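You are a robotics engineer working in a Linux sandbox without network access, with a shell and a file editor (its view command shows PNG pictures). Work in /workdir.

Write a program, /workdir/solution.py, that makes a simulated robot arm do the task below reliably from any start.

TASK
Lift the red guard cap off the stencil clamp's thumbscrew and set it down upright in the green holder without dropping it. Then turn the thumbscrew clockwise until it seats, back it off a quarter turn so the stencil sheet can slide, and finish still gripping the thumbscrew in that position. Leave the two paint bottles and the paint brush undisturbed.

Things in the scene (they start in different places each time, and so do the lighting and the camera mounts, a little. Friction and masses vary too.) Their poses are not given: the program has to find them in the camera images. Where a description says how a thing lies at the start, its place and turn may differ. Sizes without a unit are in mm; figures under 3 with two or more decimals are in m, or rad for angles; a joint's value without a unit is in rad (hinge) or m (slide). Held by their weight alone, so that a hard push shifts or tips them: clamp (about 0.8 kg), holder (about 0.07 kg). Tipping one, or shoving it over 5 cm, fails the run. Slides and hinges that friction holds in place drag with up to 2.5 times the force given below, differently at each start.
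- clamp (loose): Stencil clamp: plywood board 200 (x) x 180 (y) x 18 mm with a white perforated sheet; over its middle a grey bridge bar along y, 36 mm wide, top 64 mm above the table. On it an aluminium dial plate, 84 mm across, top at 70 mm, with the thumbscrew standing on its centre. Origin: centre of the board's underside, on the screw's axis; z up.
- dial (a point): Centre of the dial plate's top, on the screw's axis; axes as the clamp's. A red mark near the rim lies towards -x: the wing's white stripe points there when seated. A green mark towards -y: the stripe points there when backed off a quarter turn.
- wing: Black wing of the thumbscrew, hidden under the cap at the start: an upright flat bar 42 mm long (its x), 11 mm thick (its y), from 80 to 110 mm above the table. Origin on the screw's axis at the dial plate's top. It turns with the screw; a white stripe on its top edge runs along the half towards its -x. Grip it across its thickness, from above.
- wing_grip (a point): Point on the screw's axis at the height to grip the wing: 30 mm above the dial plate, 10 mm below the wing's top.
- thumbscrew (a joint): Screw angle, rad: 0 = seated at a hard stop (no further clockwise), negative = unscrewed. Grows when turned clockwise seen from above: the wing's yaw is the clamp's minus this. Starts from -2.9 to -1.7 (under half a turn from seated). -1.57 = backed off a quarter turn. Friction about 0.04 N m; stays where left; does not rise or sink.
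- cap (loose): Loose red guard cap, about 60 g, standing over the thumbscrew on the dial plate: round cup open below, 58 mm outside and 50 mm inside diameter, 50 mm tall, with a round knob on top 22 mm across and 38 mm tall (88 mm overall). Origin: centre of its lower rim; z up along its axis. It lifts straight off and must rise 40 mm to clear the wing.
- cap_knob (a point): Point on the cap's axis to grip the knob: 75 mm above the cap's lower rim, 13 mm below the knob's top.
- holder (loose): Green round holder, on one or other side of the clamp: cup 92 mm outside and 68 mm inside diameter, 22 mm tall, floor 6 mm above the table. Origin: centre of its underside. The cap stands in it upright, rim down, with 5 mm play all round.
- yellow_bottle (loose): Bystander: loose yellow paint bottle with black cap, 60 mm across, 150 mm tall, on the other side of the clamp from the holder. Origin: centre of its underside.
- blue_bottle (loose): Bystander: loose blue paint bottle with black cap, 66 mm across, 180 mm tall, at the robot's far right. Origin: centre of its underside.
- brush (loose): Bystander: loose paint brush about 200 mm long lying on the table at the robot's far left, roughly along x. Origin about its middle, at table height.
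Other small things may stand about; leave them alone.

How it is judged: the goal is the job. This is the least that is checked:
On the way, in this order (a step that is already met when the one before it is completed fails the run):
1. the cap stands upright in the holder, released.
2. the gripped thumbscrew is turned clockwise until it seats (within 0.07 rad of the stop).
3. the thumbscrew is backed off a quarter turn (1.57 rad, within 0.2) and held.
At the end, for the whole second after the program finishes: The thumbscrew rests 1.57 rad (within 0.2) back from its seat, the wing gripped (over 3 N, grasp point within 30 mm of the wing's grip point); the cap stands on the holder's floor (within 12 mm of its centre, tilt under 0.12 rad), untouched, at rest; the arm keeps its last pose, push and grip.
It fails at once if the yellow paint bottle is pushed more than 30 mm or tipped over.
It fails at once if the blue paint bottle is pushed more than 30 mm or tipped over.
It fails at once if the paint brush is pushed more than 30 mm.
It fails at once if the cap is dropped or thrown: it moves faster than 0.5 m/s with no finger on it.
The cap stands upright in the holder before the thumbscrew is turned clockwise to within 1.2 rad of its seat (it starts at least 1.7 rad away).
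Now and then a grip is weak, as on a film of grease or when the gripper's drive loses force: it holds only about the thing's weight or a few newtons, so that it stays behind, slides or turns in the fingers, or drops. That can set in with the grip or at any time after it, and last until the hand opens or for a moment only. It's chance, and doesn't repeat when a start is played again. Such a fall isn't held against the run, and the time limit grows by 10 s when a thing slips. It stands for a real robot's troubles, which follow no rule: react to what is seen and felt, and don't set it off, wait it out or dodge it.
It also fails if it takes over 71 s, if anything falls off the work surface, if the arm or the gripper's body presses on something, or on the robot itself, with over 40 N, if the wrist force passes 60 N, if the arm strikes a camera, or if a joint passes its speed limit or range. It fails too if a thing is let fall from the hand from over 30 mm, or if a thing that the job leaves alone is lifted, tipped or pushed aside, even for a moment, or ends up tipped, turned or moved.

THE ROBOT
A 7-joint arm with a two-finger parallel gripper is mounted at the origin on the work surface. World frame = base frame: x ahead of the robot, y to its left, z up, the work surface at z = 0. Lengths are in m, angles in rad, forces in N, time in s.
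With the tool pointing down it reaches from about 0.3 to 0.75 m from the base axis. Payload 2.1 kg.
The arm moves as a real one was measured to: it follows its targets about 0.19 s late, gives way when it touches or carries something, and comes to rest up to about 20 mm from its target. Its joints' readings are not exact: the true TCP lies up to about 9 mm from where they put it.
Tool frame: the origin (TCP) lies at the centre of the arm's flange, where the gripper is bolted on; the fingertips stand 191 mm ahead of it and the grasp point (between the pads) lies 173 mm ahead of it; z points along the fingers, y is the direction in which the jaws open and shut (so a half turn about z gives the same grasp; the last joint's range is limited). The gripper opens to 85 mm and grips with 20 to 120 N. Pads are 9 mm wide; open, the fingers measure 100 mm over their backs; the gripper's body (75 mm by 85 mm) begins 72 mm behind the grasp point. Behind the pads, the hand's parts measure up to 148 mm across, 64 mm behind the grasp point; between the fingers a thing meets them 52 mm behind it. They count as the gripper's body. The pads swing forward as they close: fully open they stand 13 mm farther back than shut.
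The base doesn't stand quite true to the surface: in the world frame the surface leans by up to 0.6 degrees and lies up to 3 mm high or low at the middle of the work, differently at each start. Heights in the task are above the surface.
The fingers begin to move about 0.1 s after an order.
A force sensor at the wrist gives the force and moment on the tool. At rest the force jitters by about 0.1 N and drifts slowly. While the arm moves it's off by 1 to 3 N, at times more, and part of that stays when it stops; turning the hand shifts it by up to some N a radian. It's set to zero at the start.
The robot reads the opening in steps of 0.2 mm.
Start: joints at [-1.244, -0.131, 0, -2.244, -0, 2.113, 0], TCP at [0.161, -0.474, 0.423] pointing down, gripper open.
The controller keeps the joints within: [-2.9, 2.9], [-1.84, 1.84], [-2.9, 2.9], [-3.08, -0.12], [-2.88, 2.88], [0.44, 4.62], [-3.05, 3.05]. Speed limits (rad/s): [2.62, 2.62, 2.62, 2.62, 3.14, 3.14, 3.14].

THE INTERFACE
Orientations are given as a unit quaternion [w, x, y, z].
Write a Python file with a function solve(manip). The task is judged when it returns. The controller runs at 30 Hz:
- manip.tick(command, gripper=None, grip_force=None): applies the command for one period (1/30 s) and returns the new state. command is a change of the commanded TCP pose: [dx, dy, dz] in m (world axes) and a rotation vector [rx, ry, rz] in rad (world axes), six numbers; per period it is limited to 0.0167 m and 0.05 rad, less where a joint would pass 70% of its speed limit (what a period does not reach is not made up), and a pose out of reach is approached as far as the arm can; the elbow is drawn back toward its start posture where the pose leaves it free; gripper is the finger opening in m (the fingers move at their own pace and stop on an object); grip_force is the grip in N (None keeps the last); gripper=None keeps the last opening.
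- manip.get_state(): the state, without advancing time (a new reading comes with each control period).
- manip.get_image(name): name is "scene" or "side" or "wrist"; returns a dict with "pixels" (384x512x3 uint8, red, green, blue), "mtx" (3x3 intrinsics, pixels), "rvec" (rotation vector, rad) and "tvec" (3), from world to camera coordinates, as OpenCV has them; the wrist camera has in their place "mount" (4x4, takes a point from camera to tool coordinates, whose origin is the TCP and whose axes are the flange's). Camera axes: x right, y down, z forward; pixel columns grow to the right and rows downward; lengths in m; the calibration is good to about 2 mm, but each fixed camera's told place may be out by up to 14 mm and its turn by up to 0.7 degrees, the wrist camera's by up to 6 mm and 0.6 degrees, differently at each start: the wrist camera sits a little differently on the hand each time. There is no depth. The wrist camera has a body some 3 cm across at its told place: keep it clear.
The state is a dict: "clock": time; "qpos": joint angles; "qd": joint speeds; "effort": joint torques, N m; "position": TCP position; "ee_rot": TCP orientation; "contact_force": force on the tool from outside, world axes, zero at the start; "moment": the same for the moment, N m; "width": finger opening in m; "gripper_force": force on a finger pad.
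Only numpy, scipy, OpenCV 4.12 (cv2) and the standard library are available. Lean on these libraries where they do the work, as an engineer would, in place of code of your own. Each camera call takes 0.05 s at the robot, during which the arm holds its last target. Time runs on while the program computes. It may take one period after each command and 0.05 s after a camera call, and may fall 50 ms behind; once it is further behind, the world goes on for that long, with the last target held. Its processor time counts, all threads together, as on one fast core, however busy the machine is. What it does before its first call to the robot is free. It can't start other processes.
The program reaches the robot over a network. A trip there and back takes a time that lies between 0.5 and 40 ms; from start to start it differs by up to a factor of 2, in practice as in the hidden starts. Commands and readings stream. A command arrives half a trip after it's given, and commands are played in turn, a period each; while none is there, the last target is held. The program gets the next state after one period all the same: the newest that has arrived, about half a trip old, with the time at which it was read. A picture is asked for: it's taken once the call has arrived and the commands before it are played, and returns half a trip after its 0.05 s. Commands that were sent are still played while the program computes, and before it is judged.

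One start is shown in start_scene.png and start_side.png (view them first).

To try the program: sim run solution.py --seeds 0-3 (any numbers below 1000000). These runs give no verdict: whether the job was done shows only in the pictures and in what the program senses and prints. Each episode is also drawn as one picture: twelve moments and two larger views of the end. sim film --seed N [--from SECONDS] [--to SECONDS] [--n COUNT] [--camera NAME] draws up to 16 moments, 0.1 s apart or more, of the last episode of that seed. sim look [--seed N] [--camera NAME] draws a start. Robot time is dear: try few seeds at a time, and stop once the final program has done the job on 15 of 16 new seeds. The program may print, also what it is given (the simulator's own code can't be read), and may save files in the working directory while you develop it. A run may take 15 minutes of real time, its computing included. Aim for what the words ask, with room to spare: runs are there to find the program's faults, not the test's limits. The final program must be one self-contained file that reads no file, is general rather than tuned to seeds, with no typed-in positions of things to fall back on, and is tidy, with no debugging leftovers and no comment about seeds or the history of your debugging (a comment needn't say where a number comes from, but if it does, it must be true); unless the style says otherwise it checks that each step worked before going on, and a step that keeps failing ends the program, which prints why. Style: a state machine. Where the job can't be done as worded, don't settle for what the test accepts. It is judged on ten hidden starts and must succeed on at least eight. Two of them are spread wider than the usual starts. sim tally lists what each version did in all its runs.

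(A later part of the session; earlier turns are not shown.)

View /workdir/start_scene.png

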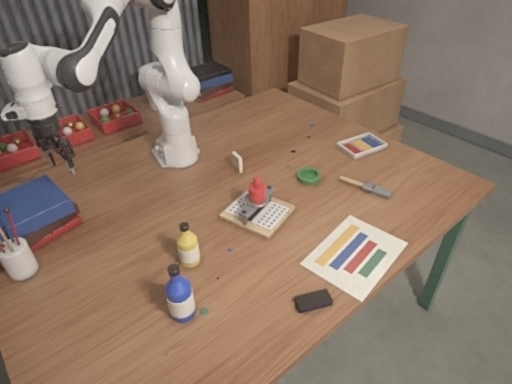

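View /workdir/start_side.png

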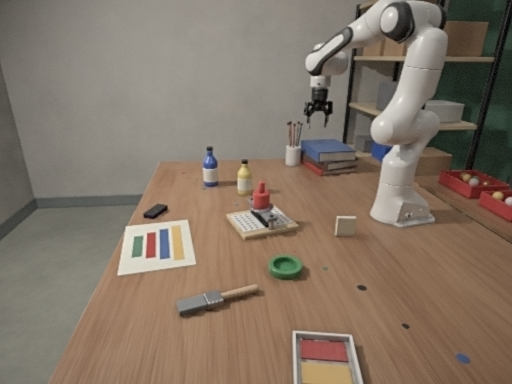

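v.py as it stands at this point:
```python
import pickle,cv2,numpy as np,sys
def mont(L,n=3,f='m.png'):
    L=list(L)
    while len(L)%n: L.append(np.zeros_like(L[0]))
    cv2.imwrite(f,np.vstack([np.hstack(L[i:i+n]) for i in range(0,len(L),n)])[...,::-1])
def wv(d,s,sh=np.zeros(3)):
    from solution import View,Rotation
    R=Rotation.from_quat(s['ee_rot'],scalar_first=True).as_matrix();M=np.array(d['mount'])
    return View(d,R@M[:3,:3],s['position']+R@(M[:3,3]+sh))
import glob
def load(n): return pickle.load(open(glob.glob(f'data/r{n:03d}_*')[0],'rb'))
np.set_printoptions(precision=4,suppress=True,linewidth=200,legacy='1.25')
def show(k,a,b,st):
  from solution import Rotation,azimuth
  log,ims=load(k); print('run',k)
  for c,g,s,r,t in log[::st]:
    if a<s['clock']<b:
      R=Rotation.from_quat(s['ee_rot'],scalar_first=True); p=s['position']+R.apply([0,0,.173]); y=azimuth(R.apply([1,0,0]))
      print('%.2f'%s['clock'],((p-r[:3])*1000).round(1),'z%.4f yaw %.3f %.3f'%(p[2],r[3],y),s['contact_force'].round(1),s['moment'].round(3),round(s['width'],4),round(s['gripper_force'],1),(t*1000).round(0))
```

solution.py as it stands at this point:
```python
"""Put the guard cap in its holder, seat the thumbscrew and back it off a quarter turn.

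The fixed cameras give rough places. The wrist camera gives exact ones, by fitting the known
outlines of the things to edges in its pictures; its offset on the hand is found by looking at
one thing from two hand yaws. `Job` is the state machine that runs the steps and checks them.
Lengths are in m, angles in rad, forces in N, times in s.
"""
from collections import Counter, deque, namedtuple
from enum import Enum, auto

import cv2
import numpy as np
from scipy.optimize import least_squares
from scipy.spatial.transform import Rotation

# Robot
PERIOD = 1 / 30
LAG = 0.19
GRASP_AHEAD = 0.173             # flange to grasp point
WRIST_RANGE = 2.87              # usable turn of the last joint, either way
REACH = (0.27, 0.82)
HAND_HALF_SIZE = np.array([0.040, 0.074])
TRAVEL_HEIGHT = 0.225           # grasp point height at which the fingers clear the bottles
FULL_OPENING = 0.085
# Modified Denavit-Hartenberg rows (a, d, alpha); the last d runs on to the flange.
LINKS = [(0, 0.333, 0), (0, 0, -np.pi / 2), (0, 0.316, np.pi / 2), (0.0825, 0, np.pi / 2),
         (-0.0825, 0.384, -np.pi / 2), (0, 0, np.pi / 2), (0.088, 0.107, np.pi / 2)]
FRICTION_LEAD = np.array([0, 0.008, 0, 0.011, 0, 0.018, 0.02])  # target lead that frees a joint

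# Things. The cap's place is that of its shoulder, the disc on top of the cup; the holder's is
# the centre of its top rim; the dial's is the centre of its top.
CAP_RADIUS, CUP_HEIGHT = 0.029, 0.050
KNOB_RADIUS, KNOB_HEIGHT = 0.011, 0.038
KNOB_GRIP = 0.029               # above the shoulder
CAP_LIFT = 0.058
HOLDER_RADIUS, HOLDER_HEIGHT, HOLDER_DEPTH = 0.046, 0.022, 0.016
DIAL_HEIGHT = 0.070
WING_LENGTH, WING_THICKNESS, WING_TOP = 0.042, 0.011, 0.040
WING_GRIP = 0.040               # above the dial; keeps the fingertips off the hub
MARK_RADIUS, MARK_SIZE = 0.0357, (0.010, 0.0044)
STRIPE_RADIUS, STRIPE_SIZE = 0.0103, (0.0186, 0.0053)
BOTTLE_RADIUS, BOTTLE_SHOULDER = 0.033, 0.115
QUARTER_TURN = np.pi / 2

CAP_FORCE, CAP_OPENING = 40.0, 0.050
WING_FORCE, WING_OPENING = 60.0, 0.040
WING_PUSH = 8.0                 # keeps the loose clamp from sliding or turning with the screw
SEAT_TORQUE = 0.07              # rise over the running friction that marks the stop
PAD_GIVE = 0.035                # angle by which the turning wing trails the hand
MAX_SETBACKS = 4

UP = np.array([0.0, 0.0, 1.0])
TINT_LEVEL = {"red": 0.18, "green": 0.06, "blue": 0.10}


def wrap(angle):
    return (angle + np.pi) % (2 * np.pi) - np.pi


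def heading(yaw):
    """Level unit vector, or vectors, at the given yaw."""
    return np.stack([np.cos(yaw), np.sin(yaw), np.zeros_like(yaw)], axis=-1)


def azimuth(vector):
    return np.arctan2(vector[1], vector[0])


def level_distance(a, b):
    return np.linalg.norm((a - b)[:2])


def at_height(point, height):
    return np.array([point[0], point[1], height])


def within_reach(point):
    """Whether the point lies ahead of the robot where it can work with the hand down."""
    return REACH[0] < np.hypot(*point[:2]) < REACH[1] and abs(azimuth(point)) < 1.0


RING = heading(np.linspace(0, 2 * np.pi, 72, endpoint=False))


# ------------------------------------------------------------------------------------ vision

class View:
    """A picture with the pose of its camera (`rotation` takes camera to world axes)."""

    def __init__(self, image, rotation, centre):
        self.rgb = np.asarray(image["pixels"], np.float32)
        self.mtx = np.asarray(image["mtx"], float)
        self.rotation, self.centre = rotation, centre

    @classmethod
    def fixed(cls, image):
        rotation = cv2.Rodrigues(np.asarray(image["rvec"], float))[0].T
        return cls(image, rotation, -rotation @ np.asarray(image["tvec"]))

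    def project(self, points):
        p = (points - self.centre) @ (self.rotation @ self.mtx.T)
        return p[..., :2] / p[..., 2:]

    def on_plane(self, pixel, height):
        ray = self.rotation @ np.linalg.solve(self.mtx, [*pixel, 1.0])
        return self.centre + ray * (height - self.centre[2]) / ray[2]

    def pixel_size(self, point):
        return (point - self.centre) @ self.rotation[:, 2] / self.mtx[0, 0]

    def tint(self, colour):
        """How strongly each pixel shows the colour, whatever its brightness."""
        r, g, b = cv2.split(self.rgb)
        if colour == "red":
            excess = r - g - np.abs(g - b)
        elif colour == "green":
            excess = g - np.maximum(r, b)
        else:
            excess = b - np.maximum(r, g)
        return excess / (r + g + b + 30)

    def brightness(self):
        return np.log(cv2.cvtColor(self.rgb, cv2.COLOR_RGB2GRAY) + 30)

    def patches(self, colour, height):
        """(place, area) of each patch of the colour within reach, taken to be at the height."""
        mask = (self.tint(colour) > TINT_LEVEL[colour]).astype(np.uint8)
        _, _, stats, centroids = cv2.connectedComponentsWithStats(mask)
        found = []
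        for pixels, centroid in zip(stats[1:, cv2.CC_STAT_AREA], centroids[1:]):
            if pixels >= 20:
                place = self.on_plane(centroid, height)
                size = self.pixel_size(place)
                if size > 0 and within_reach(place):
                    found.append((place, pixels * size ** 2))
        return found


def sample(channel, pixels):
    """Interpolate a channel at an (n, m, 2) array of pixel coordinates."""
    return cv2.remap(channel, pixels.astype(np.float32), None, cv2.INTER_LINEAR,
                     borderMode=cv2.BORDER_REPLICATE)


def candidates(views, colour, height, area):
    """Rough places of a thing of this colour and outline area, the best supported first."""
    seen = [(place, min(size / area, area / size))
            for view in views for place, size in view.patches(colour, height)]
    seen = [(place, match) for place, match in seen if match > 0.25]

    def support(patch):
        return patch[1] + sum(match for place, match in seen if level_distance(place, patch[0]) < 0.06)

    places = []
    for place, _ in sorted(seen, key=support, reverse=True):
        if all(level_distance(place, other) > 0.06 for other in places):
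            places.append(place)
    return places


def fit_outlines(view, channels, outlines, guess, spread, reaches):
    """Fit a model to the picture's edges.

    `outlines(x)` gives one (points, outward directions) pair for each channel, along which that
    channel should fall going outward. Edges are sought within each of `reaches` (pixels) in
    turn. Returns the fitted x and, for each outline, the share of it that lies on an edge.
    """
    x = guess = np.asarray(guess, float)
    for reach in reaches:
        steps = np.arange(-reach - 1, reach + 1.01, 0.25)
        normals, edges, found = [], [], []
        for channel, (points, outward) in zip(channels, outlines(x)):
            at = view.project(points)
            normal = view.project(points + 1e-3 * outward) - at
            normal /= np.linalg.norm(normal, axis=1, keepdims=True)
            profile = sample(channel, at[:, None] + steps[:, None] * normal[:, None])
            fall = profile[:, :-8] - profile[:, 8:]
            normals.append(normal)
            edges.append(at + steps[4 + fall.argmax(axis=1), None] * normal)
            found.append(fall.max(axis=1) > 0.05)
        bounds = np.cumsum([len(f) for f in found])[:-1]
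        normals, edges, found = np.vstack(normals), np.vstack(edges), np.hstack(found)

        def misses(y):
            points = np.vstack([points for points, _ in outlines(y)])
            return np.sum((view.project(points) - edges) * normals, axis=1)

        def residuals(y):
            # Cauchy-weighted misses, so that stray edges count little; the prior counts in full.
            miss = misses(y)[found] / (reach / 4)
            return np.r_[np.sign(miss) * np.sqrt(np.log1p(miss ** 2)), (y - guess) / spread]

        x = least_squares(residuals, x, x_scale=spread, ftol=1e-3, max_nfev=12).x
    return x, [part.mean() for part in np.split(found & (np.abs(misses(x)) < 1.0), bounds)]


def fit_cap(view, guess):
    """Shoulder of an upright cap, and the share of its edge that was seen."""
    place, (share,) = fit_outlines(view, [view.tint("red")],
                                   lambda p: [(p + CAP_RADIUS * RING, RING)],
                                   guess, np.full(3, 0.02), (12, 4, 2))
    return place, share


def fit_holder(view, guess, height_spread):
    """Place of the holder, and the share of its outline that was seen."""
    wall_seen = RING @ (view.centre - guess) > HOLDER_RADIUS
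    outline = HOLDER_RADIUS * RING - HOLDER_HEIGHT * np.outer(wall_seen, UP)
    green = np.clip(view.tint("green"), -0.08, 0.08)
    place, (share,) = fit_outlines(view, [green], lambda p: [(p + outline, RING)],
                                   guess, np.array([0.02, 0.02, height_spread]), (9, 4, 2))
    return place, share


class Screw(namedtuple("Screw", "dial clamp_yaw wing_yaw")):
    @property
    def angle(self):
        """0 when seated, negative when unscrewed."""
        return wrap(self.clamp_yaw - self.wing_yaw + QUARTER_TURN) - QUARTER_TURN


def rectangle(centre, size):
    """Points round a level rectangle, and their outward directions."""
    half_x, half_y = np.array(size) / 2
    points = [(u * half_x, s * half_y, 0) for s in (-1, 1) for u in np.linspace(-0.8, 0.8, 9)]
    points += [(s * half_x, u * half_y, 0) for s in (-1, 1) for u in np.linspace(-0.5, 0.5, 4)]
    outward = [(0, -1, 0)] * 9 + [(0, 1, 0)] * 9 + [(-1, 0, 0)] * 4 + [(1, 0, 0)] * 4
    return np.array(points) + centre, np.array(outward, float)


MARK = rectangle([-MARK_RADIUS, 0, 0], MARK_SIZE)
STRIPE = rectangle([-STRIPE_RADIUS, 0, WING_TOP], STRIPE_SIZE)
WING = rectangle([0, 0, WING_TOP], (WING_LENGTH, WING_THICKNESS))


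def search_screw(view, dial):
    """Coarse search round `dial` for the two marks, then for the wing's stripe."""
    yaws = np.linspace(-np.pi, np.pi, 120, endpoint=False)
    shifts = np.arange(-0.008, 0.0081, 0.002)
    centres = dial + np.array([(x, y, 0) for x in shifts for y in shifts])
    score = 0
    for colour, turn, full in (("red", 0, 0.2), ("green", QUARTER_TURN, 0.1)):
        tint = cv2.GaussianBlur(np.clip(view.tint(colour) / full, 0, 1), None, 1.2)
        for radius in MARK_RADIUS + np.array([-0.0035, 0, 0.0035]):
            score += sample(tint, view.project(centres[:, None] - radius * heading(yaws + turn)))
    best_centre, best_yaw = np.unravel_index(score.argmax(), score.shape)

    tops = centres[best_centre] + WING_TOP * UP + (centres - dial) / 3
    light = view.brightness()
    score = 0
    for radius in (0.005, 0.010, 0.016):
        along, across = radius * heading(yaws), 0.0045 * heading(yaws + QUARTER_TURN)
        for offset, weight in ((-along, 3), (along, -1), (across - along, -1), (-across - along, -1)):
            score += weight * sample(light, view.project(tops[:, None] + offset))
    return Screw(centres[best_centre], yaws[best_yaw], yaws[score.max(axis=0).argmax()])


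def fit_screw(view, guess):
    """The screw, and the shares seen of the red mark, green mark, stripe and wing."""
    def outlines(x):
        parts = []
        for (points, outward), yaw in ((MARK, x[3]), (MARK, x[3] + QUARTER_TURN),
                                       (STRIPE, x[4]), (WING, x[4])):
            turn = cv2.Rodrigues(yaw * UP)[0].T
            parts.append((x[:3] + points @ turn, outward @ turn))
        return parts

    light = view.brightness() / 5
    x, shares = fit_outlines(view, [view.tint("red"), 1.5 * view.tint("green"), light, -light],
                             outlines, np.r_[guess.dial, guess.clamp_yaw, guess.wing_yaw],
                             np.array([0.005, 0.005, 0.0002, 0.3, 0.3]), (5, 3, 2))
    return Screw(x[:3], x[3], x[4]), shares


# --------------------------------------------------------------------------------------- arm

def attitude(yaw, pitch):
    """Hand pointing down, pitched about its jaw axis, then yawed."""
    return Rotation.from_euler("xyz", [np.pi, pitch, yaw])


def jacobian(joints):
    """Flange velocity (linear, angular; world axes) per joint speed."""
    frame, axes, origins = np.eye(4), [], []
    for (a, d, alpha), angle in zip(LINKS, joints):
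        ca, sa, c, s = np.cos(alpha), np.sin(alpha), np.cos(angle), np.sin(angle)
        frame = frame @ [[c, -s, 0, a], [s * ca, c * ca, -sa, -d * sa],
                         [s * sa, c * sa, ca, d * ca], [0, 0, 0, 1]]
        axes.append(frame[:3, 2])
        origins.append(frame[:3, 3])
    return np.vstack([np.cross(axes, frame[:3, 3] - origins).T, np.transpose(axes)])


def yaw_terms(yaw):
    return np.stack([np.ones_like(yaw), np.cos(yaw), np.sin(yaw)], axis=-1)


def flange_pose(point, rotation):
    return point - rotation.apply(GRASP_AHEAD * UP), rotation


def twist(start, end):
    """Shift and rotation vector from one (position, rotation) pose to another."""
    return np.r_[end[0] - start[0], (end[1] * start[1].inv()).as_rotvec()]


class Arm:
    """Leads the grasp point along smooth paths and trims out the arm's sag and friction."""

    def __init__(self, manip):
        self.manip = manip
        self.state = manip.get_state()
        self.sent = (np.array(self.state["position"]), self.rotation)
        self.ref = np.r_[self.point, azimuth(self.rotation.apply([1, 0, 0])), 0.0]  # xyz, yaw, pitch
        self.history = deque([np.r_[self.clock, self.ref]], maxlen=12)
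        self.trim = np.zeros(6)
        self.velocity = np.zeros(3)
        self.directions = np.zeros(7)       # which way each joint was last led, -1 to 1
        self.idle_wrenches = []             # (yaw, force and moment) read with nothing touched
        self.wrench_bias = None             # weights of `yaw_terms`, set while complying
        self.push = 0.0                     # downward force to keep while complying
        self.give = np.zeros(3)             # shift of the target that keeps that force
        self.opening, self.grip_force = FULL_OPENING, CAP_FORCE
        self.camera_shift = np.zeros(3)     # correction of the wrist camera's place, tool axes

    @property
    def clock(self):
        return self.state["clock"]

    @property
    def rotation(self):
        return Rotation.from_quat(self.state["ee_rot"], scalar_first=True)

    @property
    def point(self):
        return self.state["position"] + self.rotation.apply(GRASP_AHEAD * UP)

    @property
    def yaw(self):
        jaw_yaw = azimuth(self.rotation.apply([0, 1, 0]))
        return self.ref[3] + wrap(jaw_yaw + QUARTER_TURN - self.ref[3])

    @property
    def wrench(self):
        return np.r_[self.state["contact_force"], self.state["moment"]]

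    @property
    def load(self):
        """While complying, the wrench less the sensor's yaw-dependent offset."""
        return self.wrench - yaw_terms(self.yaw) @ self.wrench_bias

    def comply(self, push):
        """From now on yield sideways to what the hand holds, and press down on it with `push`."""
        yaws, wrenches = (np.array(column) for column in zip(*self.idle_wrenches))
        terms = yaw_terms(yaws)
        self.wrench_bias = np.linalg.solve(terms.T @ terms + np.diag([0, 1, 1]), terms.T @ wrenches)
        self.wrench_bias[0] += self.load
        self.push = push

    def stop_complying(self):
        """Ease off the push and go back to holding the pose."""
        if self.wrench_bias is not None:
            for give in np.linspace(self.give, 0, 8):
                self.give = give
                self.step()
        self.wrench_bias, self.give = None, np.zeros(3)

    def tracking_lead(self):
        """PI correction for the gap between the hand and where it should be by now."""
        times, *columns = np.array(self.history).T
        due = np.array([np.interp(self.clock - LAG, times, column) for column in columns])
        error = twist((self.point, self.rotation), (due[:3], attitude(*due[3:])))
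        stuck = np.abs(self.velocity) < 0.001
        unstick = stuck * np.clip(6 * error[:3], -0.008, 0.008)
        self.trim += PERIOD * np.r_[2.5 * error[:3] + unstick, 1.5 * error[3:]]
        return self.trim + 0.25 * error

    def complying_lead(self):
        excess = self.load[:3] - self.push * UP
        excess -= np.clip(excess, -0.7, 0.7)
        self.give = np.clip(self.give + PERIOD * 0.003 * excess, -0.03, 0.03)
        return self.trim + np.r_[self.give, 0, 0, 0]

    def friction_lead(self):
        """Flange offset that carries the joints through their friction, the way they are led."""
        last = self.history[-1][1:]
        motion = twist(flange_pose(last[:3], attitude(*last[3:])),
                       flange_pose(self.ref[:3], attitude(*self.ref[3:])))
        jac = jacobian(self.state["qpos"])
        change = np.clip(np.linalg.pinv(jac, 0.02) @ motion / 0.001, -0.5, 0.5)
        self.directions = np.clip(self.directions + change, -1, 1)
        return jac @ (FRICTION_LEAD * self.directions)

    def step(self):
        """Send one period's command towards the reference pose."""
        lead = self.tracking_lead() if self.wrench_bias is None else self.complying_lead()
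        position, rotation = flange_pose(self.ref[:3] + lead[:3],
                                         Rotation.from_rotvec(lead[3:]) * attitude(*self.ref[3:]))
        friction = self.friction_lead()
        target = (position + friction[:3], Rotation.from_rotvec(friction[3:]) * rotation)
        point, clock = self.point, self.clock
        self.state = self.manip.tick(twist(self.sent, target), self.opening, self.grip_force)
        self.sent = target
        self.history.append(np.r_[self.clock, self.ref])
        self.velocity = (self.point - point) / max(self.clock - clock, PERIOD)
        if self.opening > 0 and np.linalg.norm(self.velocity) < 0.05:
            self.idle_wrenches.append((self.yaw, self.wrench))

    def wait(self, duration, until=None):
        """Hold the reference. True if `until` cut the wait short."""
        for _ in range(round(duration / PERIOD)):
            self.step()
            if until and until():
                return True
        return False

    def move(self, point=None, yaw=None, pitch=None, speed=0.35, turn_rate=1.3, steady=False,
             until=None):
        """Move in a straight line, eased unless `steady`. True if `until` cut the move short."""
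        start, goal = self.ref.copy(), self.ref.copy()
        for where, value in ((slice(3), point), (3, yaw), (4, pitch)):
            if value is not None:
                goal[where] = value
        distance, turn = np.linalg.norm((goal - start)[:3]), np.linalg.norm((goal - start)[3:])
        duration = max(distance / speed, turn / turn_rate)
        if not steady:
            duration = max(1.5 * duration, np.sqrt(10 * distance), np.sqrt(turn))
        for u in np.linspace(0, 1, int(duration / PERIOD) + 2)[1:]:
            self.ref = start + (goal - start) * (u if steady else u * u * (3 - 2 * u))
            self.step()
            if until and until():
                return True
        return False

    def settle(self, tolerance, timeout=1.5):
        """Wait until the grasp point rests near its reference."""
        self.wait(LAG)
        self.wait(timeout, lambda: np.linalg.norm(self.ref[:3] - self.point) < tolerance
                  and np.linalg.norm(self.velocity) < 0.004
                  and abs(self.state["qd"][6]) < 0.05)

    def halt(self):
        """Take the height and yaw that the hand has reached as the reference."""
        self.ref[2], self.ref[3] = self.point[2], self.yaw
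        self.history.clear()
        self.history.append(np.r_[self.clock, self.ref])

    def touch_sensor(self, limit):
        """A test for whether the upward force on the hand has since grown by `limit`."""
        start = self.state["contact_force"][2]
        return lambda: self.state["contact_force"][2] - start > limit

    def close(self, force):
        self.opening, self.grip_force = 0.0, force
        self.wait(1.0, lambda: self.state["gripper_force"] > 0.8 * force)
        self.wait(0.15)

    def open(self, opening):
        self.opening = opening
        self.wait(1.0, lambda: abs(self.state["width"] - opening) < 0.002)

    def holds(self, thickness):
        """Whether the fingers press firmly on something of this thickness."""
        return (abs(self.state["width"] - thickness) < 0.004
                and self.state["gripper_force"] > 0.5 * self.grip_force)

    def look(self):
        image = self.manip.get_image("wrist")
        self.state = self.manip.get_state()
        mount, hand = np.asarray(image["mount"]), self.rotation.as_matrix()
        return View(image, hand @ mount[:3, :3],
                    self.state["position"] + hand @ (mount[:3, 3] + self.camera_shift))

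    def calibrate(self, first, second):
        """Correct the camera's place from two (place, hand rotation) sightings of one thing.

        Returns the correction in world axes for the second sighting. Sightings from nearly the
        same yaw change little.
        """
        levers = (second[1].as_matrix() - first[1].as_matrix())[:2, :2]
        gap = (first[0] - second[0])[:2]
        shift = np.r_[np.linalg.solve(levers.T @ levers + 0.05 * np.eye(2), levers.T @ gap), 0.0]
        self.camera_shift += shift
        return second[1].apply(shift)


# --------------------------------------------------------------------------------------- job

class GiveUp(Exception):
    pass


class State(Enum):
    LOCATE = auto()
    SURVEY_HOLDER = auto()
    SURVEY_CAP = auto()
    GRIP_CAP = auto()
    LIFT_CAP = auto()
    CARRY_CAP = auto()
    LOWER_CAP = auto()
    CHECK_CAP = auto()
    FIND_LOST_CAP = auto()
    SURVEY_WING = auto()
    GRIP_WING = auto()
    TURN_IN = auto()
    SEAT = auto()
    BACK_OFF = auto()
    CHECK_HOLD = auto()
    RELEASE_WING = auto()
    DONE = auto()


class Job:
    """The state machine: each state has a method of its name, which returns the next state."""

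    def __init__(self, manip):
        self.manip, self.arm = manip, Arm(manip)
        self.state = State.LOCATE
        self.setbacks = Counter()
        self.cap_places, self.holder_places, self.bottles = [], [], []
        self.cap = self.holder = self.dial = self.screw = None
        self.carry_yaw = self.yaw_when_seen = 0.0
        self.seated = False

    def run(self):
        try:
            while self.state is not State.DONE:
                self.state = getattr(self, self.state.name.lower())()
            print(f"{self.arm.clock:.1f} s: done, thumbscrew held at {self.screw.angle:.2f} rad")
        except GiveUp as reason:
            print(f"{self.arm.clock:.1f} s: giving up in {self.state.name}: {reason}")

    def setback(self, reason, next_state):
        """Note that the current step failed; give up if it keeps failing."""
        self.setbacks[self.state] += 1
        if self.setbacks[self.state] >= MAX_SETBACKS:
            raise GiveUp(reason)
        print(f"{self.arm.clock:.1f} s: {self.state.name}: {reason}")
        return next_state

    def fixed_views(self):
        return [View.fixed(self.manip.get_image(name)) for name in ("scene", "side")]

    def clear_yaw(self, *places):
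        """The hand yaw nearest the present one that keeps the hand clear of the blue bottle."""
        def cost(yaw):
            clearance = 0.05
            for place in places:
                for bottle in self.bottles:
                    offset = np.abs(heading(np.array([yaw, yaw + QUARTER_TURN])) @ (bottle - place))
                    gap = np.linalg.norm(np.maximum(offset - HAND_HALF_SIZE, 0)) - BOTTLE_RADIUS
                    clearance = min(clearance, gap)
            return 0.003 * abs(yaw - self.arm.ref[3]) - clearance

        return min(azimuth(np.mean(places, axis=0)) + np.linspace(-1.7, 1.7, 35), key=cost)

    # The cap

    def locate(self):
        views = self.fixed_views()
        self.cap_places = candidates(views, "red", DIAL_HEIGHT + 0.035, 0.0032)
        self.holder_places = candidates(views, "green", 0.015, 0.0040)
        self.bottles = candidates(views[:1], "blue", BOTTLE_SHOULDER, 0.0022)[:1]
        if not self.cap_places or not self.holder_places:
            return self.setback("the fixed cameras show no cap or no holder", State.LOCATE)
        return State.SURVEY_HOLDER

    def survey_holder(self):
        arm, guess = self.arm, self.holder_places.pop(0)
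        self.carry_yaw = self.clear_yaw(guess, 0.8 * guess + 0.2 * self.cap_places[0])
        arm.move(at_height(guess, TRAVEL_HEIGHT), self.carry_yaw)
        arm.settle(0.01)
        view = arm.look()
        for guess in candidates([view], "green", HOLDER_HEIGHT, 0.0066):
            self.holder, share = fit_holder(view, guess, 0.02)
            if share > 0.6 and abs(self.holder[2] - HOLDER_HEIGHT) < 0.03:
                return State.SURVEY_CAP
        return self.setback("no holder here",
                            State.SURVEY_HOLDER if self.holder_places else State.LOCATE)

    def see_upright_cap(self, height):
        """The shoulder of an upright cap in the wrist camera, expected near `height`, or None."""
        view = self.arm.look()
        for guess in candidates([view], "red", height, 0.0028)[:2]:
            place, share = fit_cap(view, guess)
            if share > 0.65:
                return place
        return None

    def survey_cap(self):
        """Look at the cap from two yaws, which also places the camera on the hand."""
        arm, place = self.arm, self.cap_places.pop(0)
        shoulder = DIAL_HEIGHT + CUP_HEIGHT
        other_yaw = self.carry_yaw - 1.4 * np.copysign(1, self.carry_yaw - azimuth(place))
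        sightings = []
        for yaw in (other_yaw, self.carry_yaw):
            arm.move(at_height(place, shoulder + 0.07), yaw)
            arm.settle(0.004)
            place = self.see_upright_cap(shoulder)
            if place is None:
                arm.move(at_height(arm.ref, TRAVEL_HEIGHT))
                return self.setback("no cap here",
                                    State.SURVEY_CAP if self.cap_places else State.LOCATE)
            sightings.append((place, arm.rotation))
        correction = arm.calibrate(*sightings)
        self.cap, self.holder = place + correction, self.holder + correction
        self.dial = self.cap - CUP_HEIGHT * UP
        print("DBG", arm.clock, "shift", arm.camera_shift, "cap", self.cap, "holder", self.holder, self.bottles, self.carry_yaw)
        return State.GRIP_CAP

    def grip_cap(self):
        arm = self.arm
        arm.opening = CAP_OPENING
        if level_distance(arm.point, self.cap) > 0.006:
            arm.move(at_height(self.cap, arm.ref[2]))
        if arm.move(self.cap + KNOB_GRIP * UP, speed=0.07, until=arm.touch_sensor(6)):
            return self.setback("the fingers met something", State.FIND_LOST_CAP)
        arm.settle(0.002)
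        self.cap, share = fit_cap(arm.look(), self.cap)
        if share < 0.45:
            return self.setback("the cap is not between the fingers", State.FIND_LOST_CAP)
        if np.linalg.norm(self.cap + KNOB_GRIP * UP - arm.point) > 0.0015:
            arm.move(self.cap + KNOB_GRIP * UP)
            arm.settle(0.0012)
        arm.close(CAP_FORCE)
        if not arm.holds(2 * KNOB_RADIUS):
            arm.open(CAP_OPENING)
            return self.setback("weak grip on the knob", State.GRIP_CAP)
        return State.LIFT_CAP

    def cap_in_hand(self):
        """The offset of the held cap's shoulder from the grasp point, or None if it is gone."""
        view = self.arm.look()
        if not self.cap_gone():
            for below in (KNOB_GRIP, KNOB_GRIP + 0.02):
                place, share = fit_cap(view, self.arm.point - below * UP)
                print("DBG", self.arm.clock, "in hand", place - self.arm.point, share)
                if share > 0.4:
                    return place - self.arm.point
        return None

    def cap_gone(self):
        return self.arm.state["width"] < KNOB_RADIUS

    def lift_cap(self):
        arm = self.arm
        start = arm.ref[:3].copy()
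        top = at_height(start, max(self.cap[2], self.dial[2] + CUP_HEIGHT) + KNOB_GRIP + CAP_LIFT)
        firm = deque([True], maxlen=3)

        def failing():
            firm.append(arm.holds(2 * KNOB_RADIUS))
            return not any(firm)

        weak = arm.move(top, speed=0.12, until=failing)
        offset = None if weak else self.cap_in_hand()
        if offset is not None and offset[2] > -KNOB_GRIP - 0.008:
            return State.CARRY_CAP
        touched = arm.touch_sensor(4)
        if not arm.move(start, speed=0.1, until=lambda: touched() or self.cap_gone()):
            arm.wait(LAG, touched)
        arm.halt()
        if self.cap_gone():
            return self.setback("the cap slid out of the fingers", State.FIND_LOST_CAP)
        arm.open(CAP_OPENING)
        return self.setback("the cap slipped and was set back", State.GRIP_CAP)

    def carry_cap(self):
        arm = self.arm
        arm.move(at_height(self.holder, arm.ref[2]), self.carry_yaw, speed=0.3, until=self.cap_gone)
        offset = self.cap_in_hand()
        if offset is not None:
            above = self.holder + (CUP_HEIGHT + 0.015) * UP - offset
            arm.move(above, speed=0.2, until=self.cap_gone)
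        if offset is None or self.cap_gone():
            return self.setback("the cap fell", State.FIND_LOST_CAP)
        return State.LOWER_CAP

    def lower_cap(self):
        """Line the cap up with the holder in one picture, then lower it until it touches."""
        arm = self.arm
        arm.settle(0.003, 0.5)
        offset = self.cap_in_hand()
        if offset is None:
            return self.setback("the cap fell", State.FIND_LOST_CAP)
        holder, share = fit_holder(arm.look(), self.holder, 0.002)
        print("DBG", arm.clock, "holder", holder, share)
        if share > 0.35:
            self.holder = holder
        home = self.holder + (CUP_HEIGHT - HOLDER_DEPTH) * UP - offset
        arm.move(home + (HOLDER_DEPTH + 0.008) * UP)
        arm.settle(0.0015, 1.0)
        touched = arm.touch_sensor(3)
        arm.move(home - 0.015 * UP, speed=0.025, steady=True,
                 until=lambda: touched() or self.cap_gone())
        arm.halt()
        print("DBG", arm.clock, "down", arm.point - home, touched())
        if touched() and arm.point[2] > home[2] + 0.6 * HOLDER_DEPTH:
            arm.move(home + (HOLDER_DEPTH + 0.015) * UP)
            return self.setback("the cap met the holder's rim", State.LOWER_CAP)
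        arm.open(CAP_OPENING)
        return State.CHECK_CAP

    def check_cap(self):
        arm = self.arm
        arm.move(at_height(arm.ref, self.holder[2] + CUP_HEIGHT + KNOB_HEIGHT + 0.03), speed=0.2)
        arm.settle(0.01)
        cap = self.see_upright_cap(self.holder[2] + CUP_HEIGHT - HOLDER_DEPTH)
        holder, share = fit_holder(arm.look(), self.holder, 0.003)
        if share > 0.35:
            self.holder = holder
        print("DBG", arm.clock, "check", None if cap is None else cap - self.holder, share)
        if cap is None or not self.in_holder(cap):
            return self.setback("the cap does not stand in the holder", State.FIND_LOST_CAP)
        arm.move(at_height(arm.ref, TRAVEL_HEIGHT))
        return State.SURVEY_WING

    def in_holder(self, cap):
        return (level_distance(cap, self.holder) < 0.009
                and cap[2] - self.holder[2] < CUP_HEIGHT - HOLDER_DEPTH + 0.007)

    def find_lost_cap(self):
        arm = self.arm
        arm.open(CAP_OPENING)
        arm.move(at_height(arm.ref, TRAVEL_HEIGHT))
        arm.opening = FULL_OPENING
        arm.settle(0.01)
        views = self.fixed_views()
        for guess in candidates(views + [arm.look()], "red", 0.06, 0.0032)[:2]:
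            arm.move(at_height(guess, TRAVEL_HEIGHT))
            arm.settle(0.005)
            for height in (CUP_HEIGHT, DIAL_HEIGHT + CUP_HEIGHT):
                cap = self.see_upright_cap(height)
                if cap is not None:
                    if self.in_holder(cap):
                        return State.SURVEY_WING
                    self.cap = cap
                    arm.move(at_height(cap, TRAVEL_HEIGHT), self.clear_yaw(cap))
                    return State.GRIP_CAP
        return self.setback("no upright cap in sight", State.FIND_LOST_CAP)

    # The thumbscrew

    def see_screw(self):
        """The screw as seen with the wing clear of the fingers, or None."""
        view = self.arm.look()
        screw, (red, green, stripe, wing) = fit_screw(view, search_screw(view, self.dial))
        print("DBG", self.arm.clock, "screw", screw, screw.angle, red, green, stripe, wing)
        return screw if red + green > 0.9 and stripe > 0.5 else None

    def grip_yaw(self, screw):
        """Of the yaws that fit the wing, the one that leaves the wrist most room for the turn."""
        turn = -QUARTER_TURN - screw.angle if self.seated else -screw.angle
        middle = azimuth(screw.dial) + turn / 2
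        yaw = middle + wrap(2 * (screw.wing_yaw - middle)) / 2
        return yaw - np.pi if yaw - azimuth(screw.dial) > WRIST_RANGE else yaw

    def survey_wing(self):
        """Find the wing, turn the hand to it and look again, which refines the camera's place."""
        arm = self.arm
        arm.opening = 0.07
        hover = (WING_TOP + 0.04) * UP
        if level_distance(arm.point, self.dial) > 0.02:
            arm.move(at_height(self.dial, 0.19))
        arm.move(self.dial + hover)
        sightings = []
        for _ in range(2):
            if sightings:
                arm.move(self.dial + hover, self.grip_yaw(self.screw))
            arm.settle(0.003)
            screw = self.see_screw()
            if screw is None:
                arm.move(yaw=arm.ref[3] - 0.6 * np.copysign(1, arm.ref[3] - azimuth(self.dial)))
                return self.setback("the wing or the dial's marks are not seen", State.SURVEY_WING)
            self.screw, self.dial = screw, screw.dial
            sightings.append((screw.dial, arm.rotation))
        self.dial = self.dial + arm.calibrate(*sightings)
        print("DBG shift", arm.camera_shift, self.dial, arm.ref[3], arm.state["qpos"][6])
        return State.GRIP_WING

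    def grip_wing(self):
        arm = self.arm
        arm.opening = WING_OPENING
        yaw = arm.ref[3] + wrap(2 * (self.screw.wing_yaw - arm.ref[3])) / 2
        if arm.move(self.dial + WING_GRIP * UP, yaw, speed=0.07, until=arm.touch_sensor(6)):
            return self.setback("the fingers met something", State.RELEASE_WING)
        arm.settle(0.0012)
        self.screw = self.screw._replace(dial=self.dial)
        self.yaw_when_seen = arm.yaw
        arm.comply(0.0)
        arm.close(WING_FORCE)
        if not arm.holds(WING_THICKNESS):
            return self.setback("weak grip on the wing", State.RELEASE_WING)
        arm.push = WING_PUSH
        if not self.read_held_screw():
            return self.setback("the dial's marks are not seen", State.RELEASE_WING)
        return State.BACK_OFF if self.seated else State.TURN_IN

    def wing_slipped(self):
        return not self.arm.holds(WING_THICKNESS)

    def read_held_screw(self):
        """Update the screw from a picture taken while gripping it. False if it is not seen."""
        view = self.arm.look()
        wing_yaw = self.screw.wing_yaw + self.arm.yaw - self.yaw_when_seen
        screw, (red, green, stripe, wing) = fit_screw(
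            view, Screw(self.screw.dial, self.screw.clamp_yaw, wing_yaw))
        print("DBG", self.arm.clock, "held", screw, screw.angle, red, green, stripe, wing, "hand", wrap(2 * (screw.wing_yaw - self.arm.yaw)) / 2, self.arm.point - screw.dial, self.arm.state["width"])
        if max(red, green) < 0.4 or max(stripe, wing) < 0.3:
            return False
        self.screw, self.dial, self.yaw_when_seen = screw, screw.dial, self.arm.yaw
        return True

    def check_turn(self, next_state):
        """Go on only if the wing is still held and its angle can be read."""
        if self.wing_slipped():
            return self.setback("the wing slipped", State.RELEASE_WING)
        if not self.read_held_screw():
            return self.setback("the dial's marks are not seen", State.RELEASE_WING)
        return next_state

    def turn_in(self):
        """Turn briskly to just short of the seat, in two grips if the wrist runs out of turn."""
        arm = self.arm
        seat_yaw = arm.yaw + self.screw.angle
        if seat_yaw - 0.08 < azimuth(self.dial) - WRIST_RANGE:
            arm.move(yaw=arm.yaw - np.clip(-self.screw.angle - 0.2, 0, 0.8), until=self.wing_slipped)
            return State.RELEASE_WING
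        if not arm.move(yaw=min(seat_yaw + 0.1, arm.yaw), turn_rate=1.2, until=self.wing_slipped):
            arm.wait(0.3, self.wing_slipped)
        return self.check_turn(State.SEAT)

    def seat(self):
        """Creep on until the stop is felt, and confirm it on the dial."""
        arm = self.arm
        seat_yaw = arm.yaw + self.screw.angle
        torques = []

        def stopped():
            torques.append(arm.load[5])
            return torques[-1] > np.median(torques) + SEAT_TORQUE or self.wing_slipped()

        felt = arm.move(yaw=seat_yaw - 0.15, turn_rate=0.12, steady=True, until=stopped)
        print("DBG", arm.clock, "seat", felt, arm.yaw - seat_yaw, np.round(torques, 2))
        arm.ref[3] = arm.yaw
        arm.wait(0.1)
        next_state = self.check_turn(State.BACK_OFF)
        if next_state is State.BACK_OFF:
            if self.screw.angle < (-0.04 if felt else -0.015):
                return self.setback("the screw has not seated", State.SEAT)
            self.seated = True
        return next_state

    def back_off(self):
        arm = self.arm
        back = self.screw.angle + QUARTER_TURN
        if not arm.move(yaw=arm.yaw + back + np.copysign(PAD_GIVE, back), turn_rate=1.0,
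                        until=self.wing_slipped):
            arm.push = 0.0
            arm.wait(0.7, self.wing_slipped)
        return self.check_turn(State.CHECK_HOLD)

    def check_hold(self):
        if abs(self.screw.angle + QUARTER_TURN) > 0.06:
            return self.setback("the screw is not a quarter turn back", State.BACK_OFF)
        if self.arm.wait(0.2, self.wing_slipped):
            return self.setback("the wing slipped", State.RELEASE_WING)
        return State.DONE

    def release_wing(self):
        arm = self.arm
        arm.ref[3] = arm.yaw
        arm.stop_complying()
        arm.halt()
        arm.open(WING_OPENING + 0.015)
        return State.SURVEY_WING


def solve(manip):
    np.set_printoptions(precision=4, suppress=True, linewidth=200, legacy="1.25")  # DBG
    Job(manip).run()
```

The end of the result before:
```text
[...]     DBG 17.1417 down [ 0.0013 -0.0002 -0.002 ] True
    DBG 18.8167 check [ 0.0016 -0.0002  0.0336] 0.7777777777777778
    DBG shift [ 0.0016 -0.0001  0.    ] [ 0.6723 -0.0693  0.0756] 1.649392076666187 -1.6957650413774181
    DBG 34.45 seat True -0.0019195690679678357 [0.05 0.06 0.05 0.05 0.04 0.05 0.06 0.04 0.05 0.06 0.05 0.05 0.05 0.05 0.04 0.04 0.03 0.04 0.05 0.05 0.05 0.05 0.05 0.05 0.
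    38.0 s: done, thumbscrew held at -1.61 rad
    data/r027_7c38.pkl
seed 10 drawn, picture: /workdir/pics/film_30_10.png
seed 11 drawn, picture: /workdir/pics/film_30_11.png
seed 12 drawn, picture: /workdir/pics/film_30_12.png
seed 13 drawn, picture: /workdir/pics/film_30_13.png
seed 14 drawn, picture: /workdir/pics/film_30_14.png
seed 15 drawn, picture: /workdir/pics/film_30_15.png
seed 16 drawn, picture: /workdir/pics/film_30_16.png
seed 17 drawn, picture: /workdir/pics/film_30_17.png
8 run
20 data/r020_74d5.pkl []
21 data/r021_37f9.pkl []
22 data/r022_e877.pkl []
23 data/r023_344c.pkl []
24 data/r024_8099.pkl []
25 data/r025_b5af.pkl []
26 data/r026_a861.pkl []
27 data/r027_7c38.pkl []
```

```bash
cd /workdir; cat > t8.py <<'E'
from v import *
from solution import *
import time
DIRS=RING[::2,:2]
def axis_of(az,tilt): return np.sin(tilt)*heading(az)+np.cos(tilt)*UP
def cap_contour(view,guess):
    mask=cv2.morphologyEx((view.tint('red')>0.14).astype(np.uint8),cv2.MORPH_OPEN,np.ones((3,3)))
    cs=[c[:,0].astype(float) for c in cv2.findContours(mask,cv2.RETR_EXTERNAL,cv2.CHAIN_APPROX_NONE)[0] if len(c)>100]
    return min(cs,key=lambda c:np.linalg.norm(c.mean(0)-view.project(guess)))[::3]
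def fit_tipped(views,guess):
    cs=[cap_contour(v,guess) for v in views]
    def res(x):
        R=Rotation.from_euler('yz',x[3:]).as_matrix().T; out=[]
        parts=[x[:3]+np.vstack([r*RING[::2],r*RING[::2]+h*UP])@R for r,h in((CAP_RADIUS,-CUP_HEIGHT),(KNOB_RADIUS,KNOB_HEIGHT))]
        for v,c in zip(views,cs):
            along=c@DIRS.T
            out.append(np.min([(along-(v.project(p)@DIRS.T).max(0)).max(1) for p in parts],axis=0)+.5)
        return np.hstack(out)
    starts=[np.r_[guess,t,a] for t in(.5,1.6,2.2) for a in np.arange(8)*np.pi/4]
    F=[least_squares(res,s,x_scale=[.01,.01,.01,.3,.3],loss='soft_l1',max_nfev=4) for s in starts]
    F=[least_squares(res,f.x,x_scale=[.01,.01,.01,.3,.3],loss='soft_l1',max_nfev=25) for f in sorted(F,key=lambda f:f.cost)[:4]]
    return [(f.x,np.mean(abs(f.fun)<1.5).round(2),round(f.cost)) for f in sorted(F,key=lambda f:f.cost)]
L=[]
for k in (17,19,16):
  log,ims=load(k)
  i=[j for j,x in enumerate(ims) if x[0]=='scene'][1]
  v=wv(*ims[i+3][1:]); g=candidates([v],'red',.035,.0035)[0]; t=time.time(); r=fit_tipped([v],g); print(k,time.time()-t); [print('  ',x) for x in r]
for k in (23,27):
  log,ims=load(k); L+=[x[1]['pixels'] for x in ims if 13<x[2]['clock']<20][-4:]
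  v=wv(*[x for x in ims if 13<x[2]['clock']<20][-1][1:]);g=candidates([v],'red',.056,.0028)[0];print(fit_tipped([v],g))
mont(L,4)
E
python3 t8.py; sim film --seed 11 --from 15 --to 19.5 --n 4 --camera scene
```

View /workdir/m.png

```text
17 0.08070969581604004
   (array([ 0.568 , -0.1843,  0.0321,  1.365 ,  4.1168]), 0.95, 16)
   (array([ 0.568 , -0.1843,  0.0321,  1.365 ,  4.1168]), 0.95, 16)
   (array([ 0.5697, -0.1824,  0.0314,  1.6549,  4.1705]), 0.91, 20)
   (array([ 0.5859, -0.15  ,  0.0485,  0.8718,  1.1637]), 0.36, 316)
19 0.08283257484436035
   (array([0.5968, 0.247 , 0.0704, 0.6997, 0.435 ]), 0.78, 65)
   (array([0.5624, 0.2392, 0.0549, 1.1089, 3.1285]), 0.59, 84)
   (array([ 0.5987,  0.2379,  0.0375,  2.4549, -0.2646]), 0.56, 85)
   (array([0.5929, 0.2679, 0.0813, 1.7261, 1.0516]), 0.26, 183)
16 0.11076903343200684
   (array([ 0.5198, -0.1247,  0.0051,  1.5232,  0.3516]), 0.34, 491)
   (array([ 0.5199, -0.1252, -0.    ,  1.5262,  0.3496]), 0.37, 501)
   (array([ 0.5192, -0.1186,  0.03  , -1.5377,  3.6497]), 0.32, 505)
   (array([ 0.5205, -0.1256,  0.0261,  1.4861,  0.161 ]), 0.32, 528)
[(array([ 0.6244, -0.3587,  0.0468,  0.4247,  1.414 ]), 0.97, 8), (array([ 0.6241, -0.3593,  0.0473,  0.2133,  1.6023]), 0.97, 8), (array([ 0.6241, -0.3593,  0.0473,  0.2133,  1.6023]), 0.97, 8), (array([ 0.6246, -0.3588,  0.0471,  0.3926,  1.2341]), 0.97, 8)]
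[(array([ 0.6346, -0.3292,  0.0556,  0.1542,  2.3446]), 0.91, 17), (array([ 0.6341, -0.3281,  0.0559,  0.3618,  2.2235]), 0.83, 24), (array([ 0.6348, -0.3282,  0.0564,  0.2217,  1.643 ]), 0.84, 24), (array([ 0.6237, -0.3237,  0.0103,  2.0269,  2.3862]), 0.4, 117)]
picture: /workdir/pics/part_0_11.png
```

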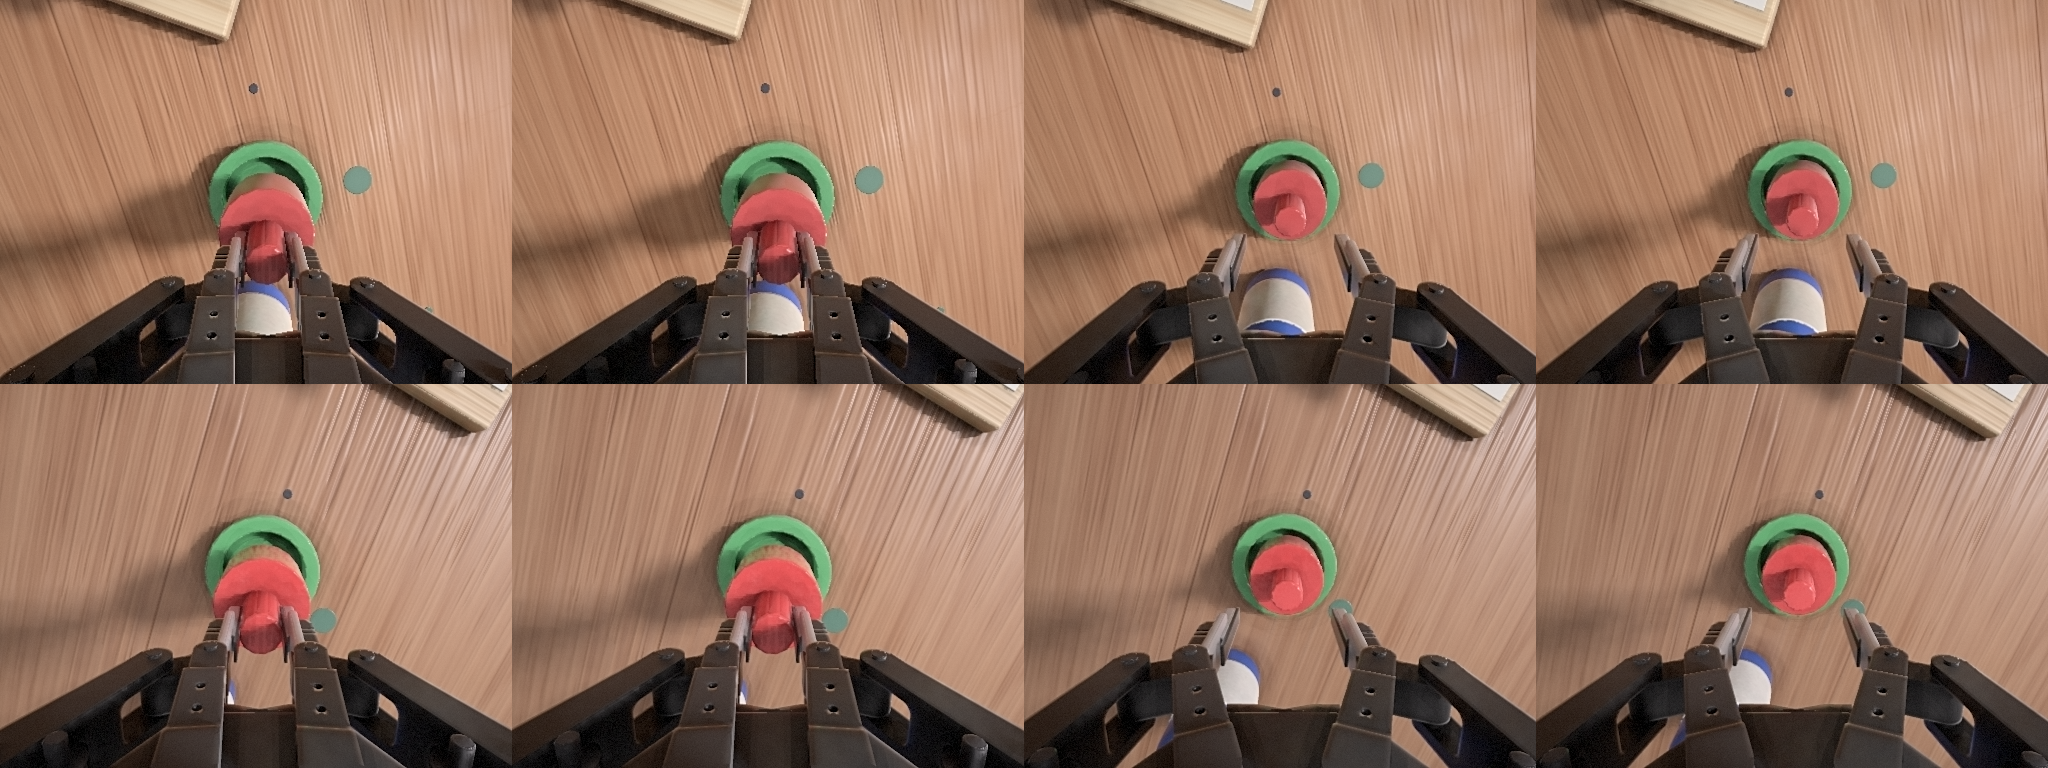

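```bash
cd /workdir; python3 - <<'E'
s=open('solution.py').read()
def rep(a,b):
    global s
    assert s.count(a)==1,(a,s.count(a)); s=s.replace(a,b)
def between(a,b,new):
    global s
    i=s.index(a); j=s.index(b,i); s=s[:i]+new+s[j:]
rep('''def fit_holder(''','''def fit_tipped_cap(views, guess):
    """Shoulder and axis of a cap in any pose, from its silhouettes; and the share matched."""
    ring, sides = RING[::2], RING[::2, :2].T
    contours = []
    for view in views:
        mask = (view.tint("red") > 0.13).astype(np.uint8)
        mask = cv2.morphologyEx(mask, cv2.MORPH_OPEN, np.ones((3, 3)))
        mask = cv2.morphologyEx(mask, cv2.MORPH_CLOSE, np.ones((9, 9)))
        found = [c[::3, 0] for c in cv2.findContours(mask, cv2.RETR_EXTERNAL, cv2.CHAIN_APPROX_NONE)[0]
                 if len(c) > 100]
        if not found:
            return guess, UP, 0.0
        contours.append(min(found, key=lambda c: np.linalg.norm(c.mean(0) - view.project(guess))))

    def misses(x):
        turn = Rotation.from_euler("yz", x[3:]).as_matrix().T
        solids = [x[:3] + np.vstack([radius * ring, radius * ring + length * UP]) @ turn
                  for radius, length in ((CAP_RADIUS, -CUP_HEIGHT), (KNOB_RADIUS, KNOB_HEIGHT))]
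        # A point's distance from a convex outline is its greatest overhang in any direction.
        return np.hstack([np.min([(contour @ sides - (view.project(solid) @ sides).max(0)).max(1)
                                  for solid in solids], axis=0)
                          for view, contour in zip(views, contours)])

    def refine(start, steps):
        return least_squares(misses, start, x_scale=[0.01, 0.01, 0.01, 0.3, 0.3], loss="soft_l1",
                             max_nfev=steps)

    tries = sorted((refine(np.r_[guess, tilt, yaw], 4) for tilt in (0.6, 1.6, 2.2)
                    for yaw in np.arange(8) * np.pi / 4), key=lambda fit: fit.cost)
    best = min((refine(fit.x, 25) for fit in tries[:4]), key=lambda fit: fit.cost)
    return best.x[:3], Rotation.from_euler("yz", best.x[3:]).apply(UP), np.mean(np.abs(best.fun) < 2)


def fit_holder(''')
rep("    SURVEY_WING = auto()","    STAND_CAP_UP = auto()\n    SURVEY_WING = auto()")
between("    def find_lost_cap","    # The thumbscrew",'''    def find_lost_cap(self):
        arm = self.arm
        arm.open(CAP_OPENING)
        arm.move(at_height(arm.ref, TRAVEL_HEIGHT))
        arm.opening = FULL_OPENING
        arm.settle(0.01, 0.3)
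        middle = (self.dial + self.holder) / 2
        places = [place for views in ([arm.look()], self.fixed_views())
                  for place in candidates(views, "red", 0.05, 0.0034)
                  if level_distance(place, middle) < 0.35]
        if not places:
            arm.move(at_height(middle, TRAVEL_HEIGHT))
            return self.setback("the cap is not in sight", State.FIND_LOST_CAP)
        self.cap = places[0]
        arm.move(at_height(self.cap, TRAVEL_HEIGHT))
        arm.settle(0.01, 0.3)
        for height in (CUP_HEIGHT, DIAL_HEIGHT + CUP_HEIGHT):
            cap = self.see_upright_cap(height)
            if cap is not None:
                if self.in_holder(cap):
                    return State.SURVEY_WING
                self.cap = cap
                arm.move(at_height(cap, TRAVEL_HEIGHT), self.clear_yaw(cap))
                return State.GRIP_CAP
        return self.setback("the cap has tipped over", State.STAND_CAP_UP)

    def stand_cap_up(self):
        """Pinch the knob of a tipped cap lightly and raise it, so that the cup swings under it."""
        arm = self.arm
        views = [arm.look()]
        arm.move(arm.ref[:3] + 0.12 * heading(arm.ref[3]) * 0, arm.ref[3] - 1.4 * np.copysign(1, arm.ref[3] - azimuth(self.cap)))
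        arm.settle(0.01, 0.3)
        views.append(arm.look())
        shoulder, axis, share = fit_tipped_cap(views, self.cap)
        print("DBG", arm.clock, "tipped", shoulder, axis, share)
        if share < 0.7 or axis[2] < -0.55:
            return self.setback("the cap's knob is out of the fingers' reach", State.FIND_LOST_CAP)
        table = self.holder[2] - HOLDER_HEIGHT
        pivot = shoulder + KNOB_GRIP * axis
        grip = at_height(pivot, max(pivot[2] + 0.009, table + FINGERTIP + 0.003))
        yaw = azimuth(pivot) + wrap(2 * (azimuth(axis) - azimuth(pivot))) / 2
        arm.opening = CAP_OPENING
        arm.move(at_height(grip, TRAVEL_HEIGHT), yaw)
        if arm.move(grip + 0.03 * UP, speed=0.2, until=arm.touch_sensor(6)) or arm.move(
                grip, speed=0.05, until=arm.touch_sensor(5)):
            arm.halt()
            return self.setback("the fingers met something", State.FIND_LOST_CAP)
        arm.settle(0.002, 0.7)
        arm.look()
        arm.close(20.0)
        arm.opening = arm.state["width"]
        for _ in range(60):
            arm.opening += 0.00004
            arm.step()
            print("DBG", arm.opening, arm.state["width"], arm.state["gripper_force"])
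            if arm.state["gripper_force"] < 3: break
        arm.wait(0.3)
        print("DBG", arm.opening, arm.state["width"], arm.state["gripper_force"])
        for k in range(1, 5):
            arm.move(grip + (0.02 * UP - 0.012 * heading(azimuth(axis))) * k, speed=0.05, steady=True)
            arm.look(); self.fixed_views()
            print("DBG", arm.opening, arm.state["width"], arm.state["gripper_force"])
        raise GiveUp("test")

''')
rep("WRIST_RANGE = ","FINGERTIP = 0.018               # grasp point to fingertips\nWRIST_RANGE = ")
open('solution.py','w').write(s)
E
(cat solution.py inj.py rec.py; echo "DROP=(0.2,1.8)") > dev.py; sim run dev.py --seeds 6 | grep -v "DBG.*\(held\|screw\|seat\|shift\)"
```

```text
seed 6: ran (27.42 s, 0.13 s of it while the program computed)
  peaks (forces smoothed over 0.04 s; joint_speed as a share of its limit): {'wrist_N': 2.92, 'joint_speed': 0.41}
  printed:
    DBG 11.2583 in hand [ 0.0009  0.0002 -0.0282] 0.6111111111111112
    INJECT drop at 12.34236317649243
    12.9 s: CARRY_CAP: the cap fell
    16.1 s: FIND_LOST_CAP: the cap has tipped over
    DBG 18.1 tipped [ 0.5661 -0.1804  0.0345] [-0.5485 -0.8343  0.0553] 0.9379310344827586
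    DBG 0.020425 0.020385 21.033658795058727
    DBG 0.020464999999999997 0.020385 21.015724763274193
    DBG 0.020504999999999995 0.020385 20.9878159314394
    DBG 0.020544999999999994 0.020385 20.98520826548338
    DBG 0.020584999999999992 0.020385 20.98782643675804
    DBG 0.02062499999999999 0.020385 20.99025707691908
    DBG 0.02066499999999999 0.020385 20.991741456091404
    DBG 0.020704999999999987 0.020687 17.423790358006954
    DBG 0.020744999999999986 0.020687 16.597087439149618
    DBG 0.020784999999999984 0.020687 16.003704126924276
    DBG 0.020824999999999982 0.020838000000000002 15.435028094798326
    DBG 0.02086499999999998 0.020838000000000002 14.87446440383792
    DBG 0.02090499999999998 0.020838000000000002 14.319680873304605
    DBG 0.020944999999999978 0.020838000000000002 13.77106879837811
    DBG 0.020984999999999976 0.020989 13.228057762607932
    DBG 0.021024999999999974 0.020989 12.689905213192105
    DBG 0.021064999999999973 0.020989 12.158452207222581
    DBG 0.02110499999999997 0.020989 11.63383168168366
    DBG 0.02114499999999997 0.021140000000000003 11.115328003652394
    DBG 0.021184999999999968 0.021140000000000003 10.602206457406282
    DBG 0.021224999999999966 0.021140000000000003 10.096097434870899
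    DBG 0.021264999999999964 0.021140000000000003 9.597518448717892
    DBG 0.021304999999999963 0.021291 9.10803257720545
    DBG 0.02134499999999996 0.021291 8.628094727173448
    DBG 0.02138499999999996 0.021291 8.158184371422976
    DBG 0.021424999999999958 0.021291 7.698312340071425
    DBG 0.021464999999999956 0.021442000000000003 7.246986507670954
    DBG 0.021504999999999955 0.021442000000000003 6.807595281279646
    DBG 0.021544999999999953 0.021442000000000003 6.379698830132838
    DBG 0.02158499999999995 0.021442000000000003 5.9653565926419105
    DBG 0.02162499999999995 0.021593 5.563167807413265
    DBG 0.021664999999999948 0.021593 5.1721753319634445
    DBG 0.021704999999999947 0.021593 4.792961105704308
    DBG 0.021744999999999945 0.021593 4.420436695218086
    DBG 0.021784999999999943 0.021744000000000003 4.063672050833702
    DBG 0.02182499999999994 0.021744000000000003 3.71855478733778
    DBG 0.02186499999999994 0.021744000000000003 3.3850007504224777
    DBG 0.02190499999999994 0.021744000000000003 3.066156283020973
    DBG 0.021944999999999937 0.021895 2.757222019135952
    DBG 0.021944999999999937 0.021895 1.9110389426350594
    DBG 0.021944999999999937 0.021895 1.003794427961111
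    DBG 0.021944999999999937 0.021895 0.2700240723788738
    DBG 0.021944999999999937 0.021895 0.2872960874810815
    DBG 0.021944999999999937 0.021895 0.0
    26.0 s: giving up in STAND_CAP_UP: test
    data/r028_eacb.pkl
seed 6 drawn, picture: /workdir/pics/film_31_6.png
1 run
```

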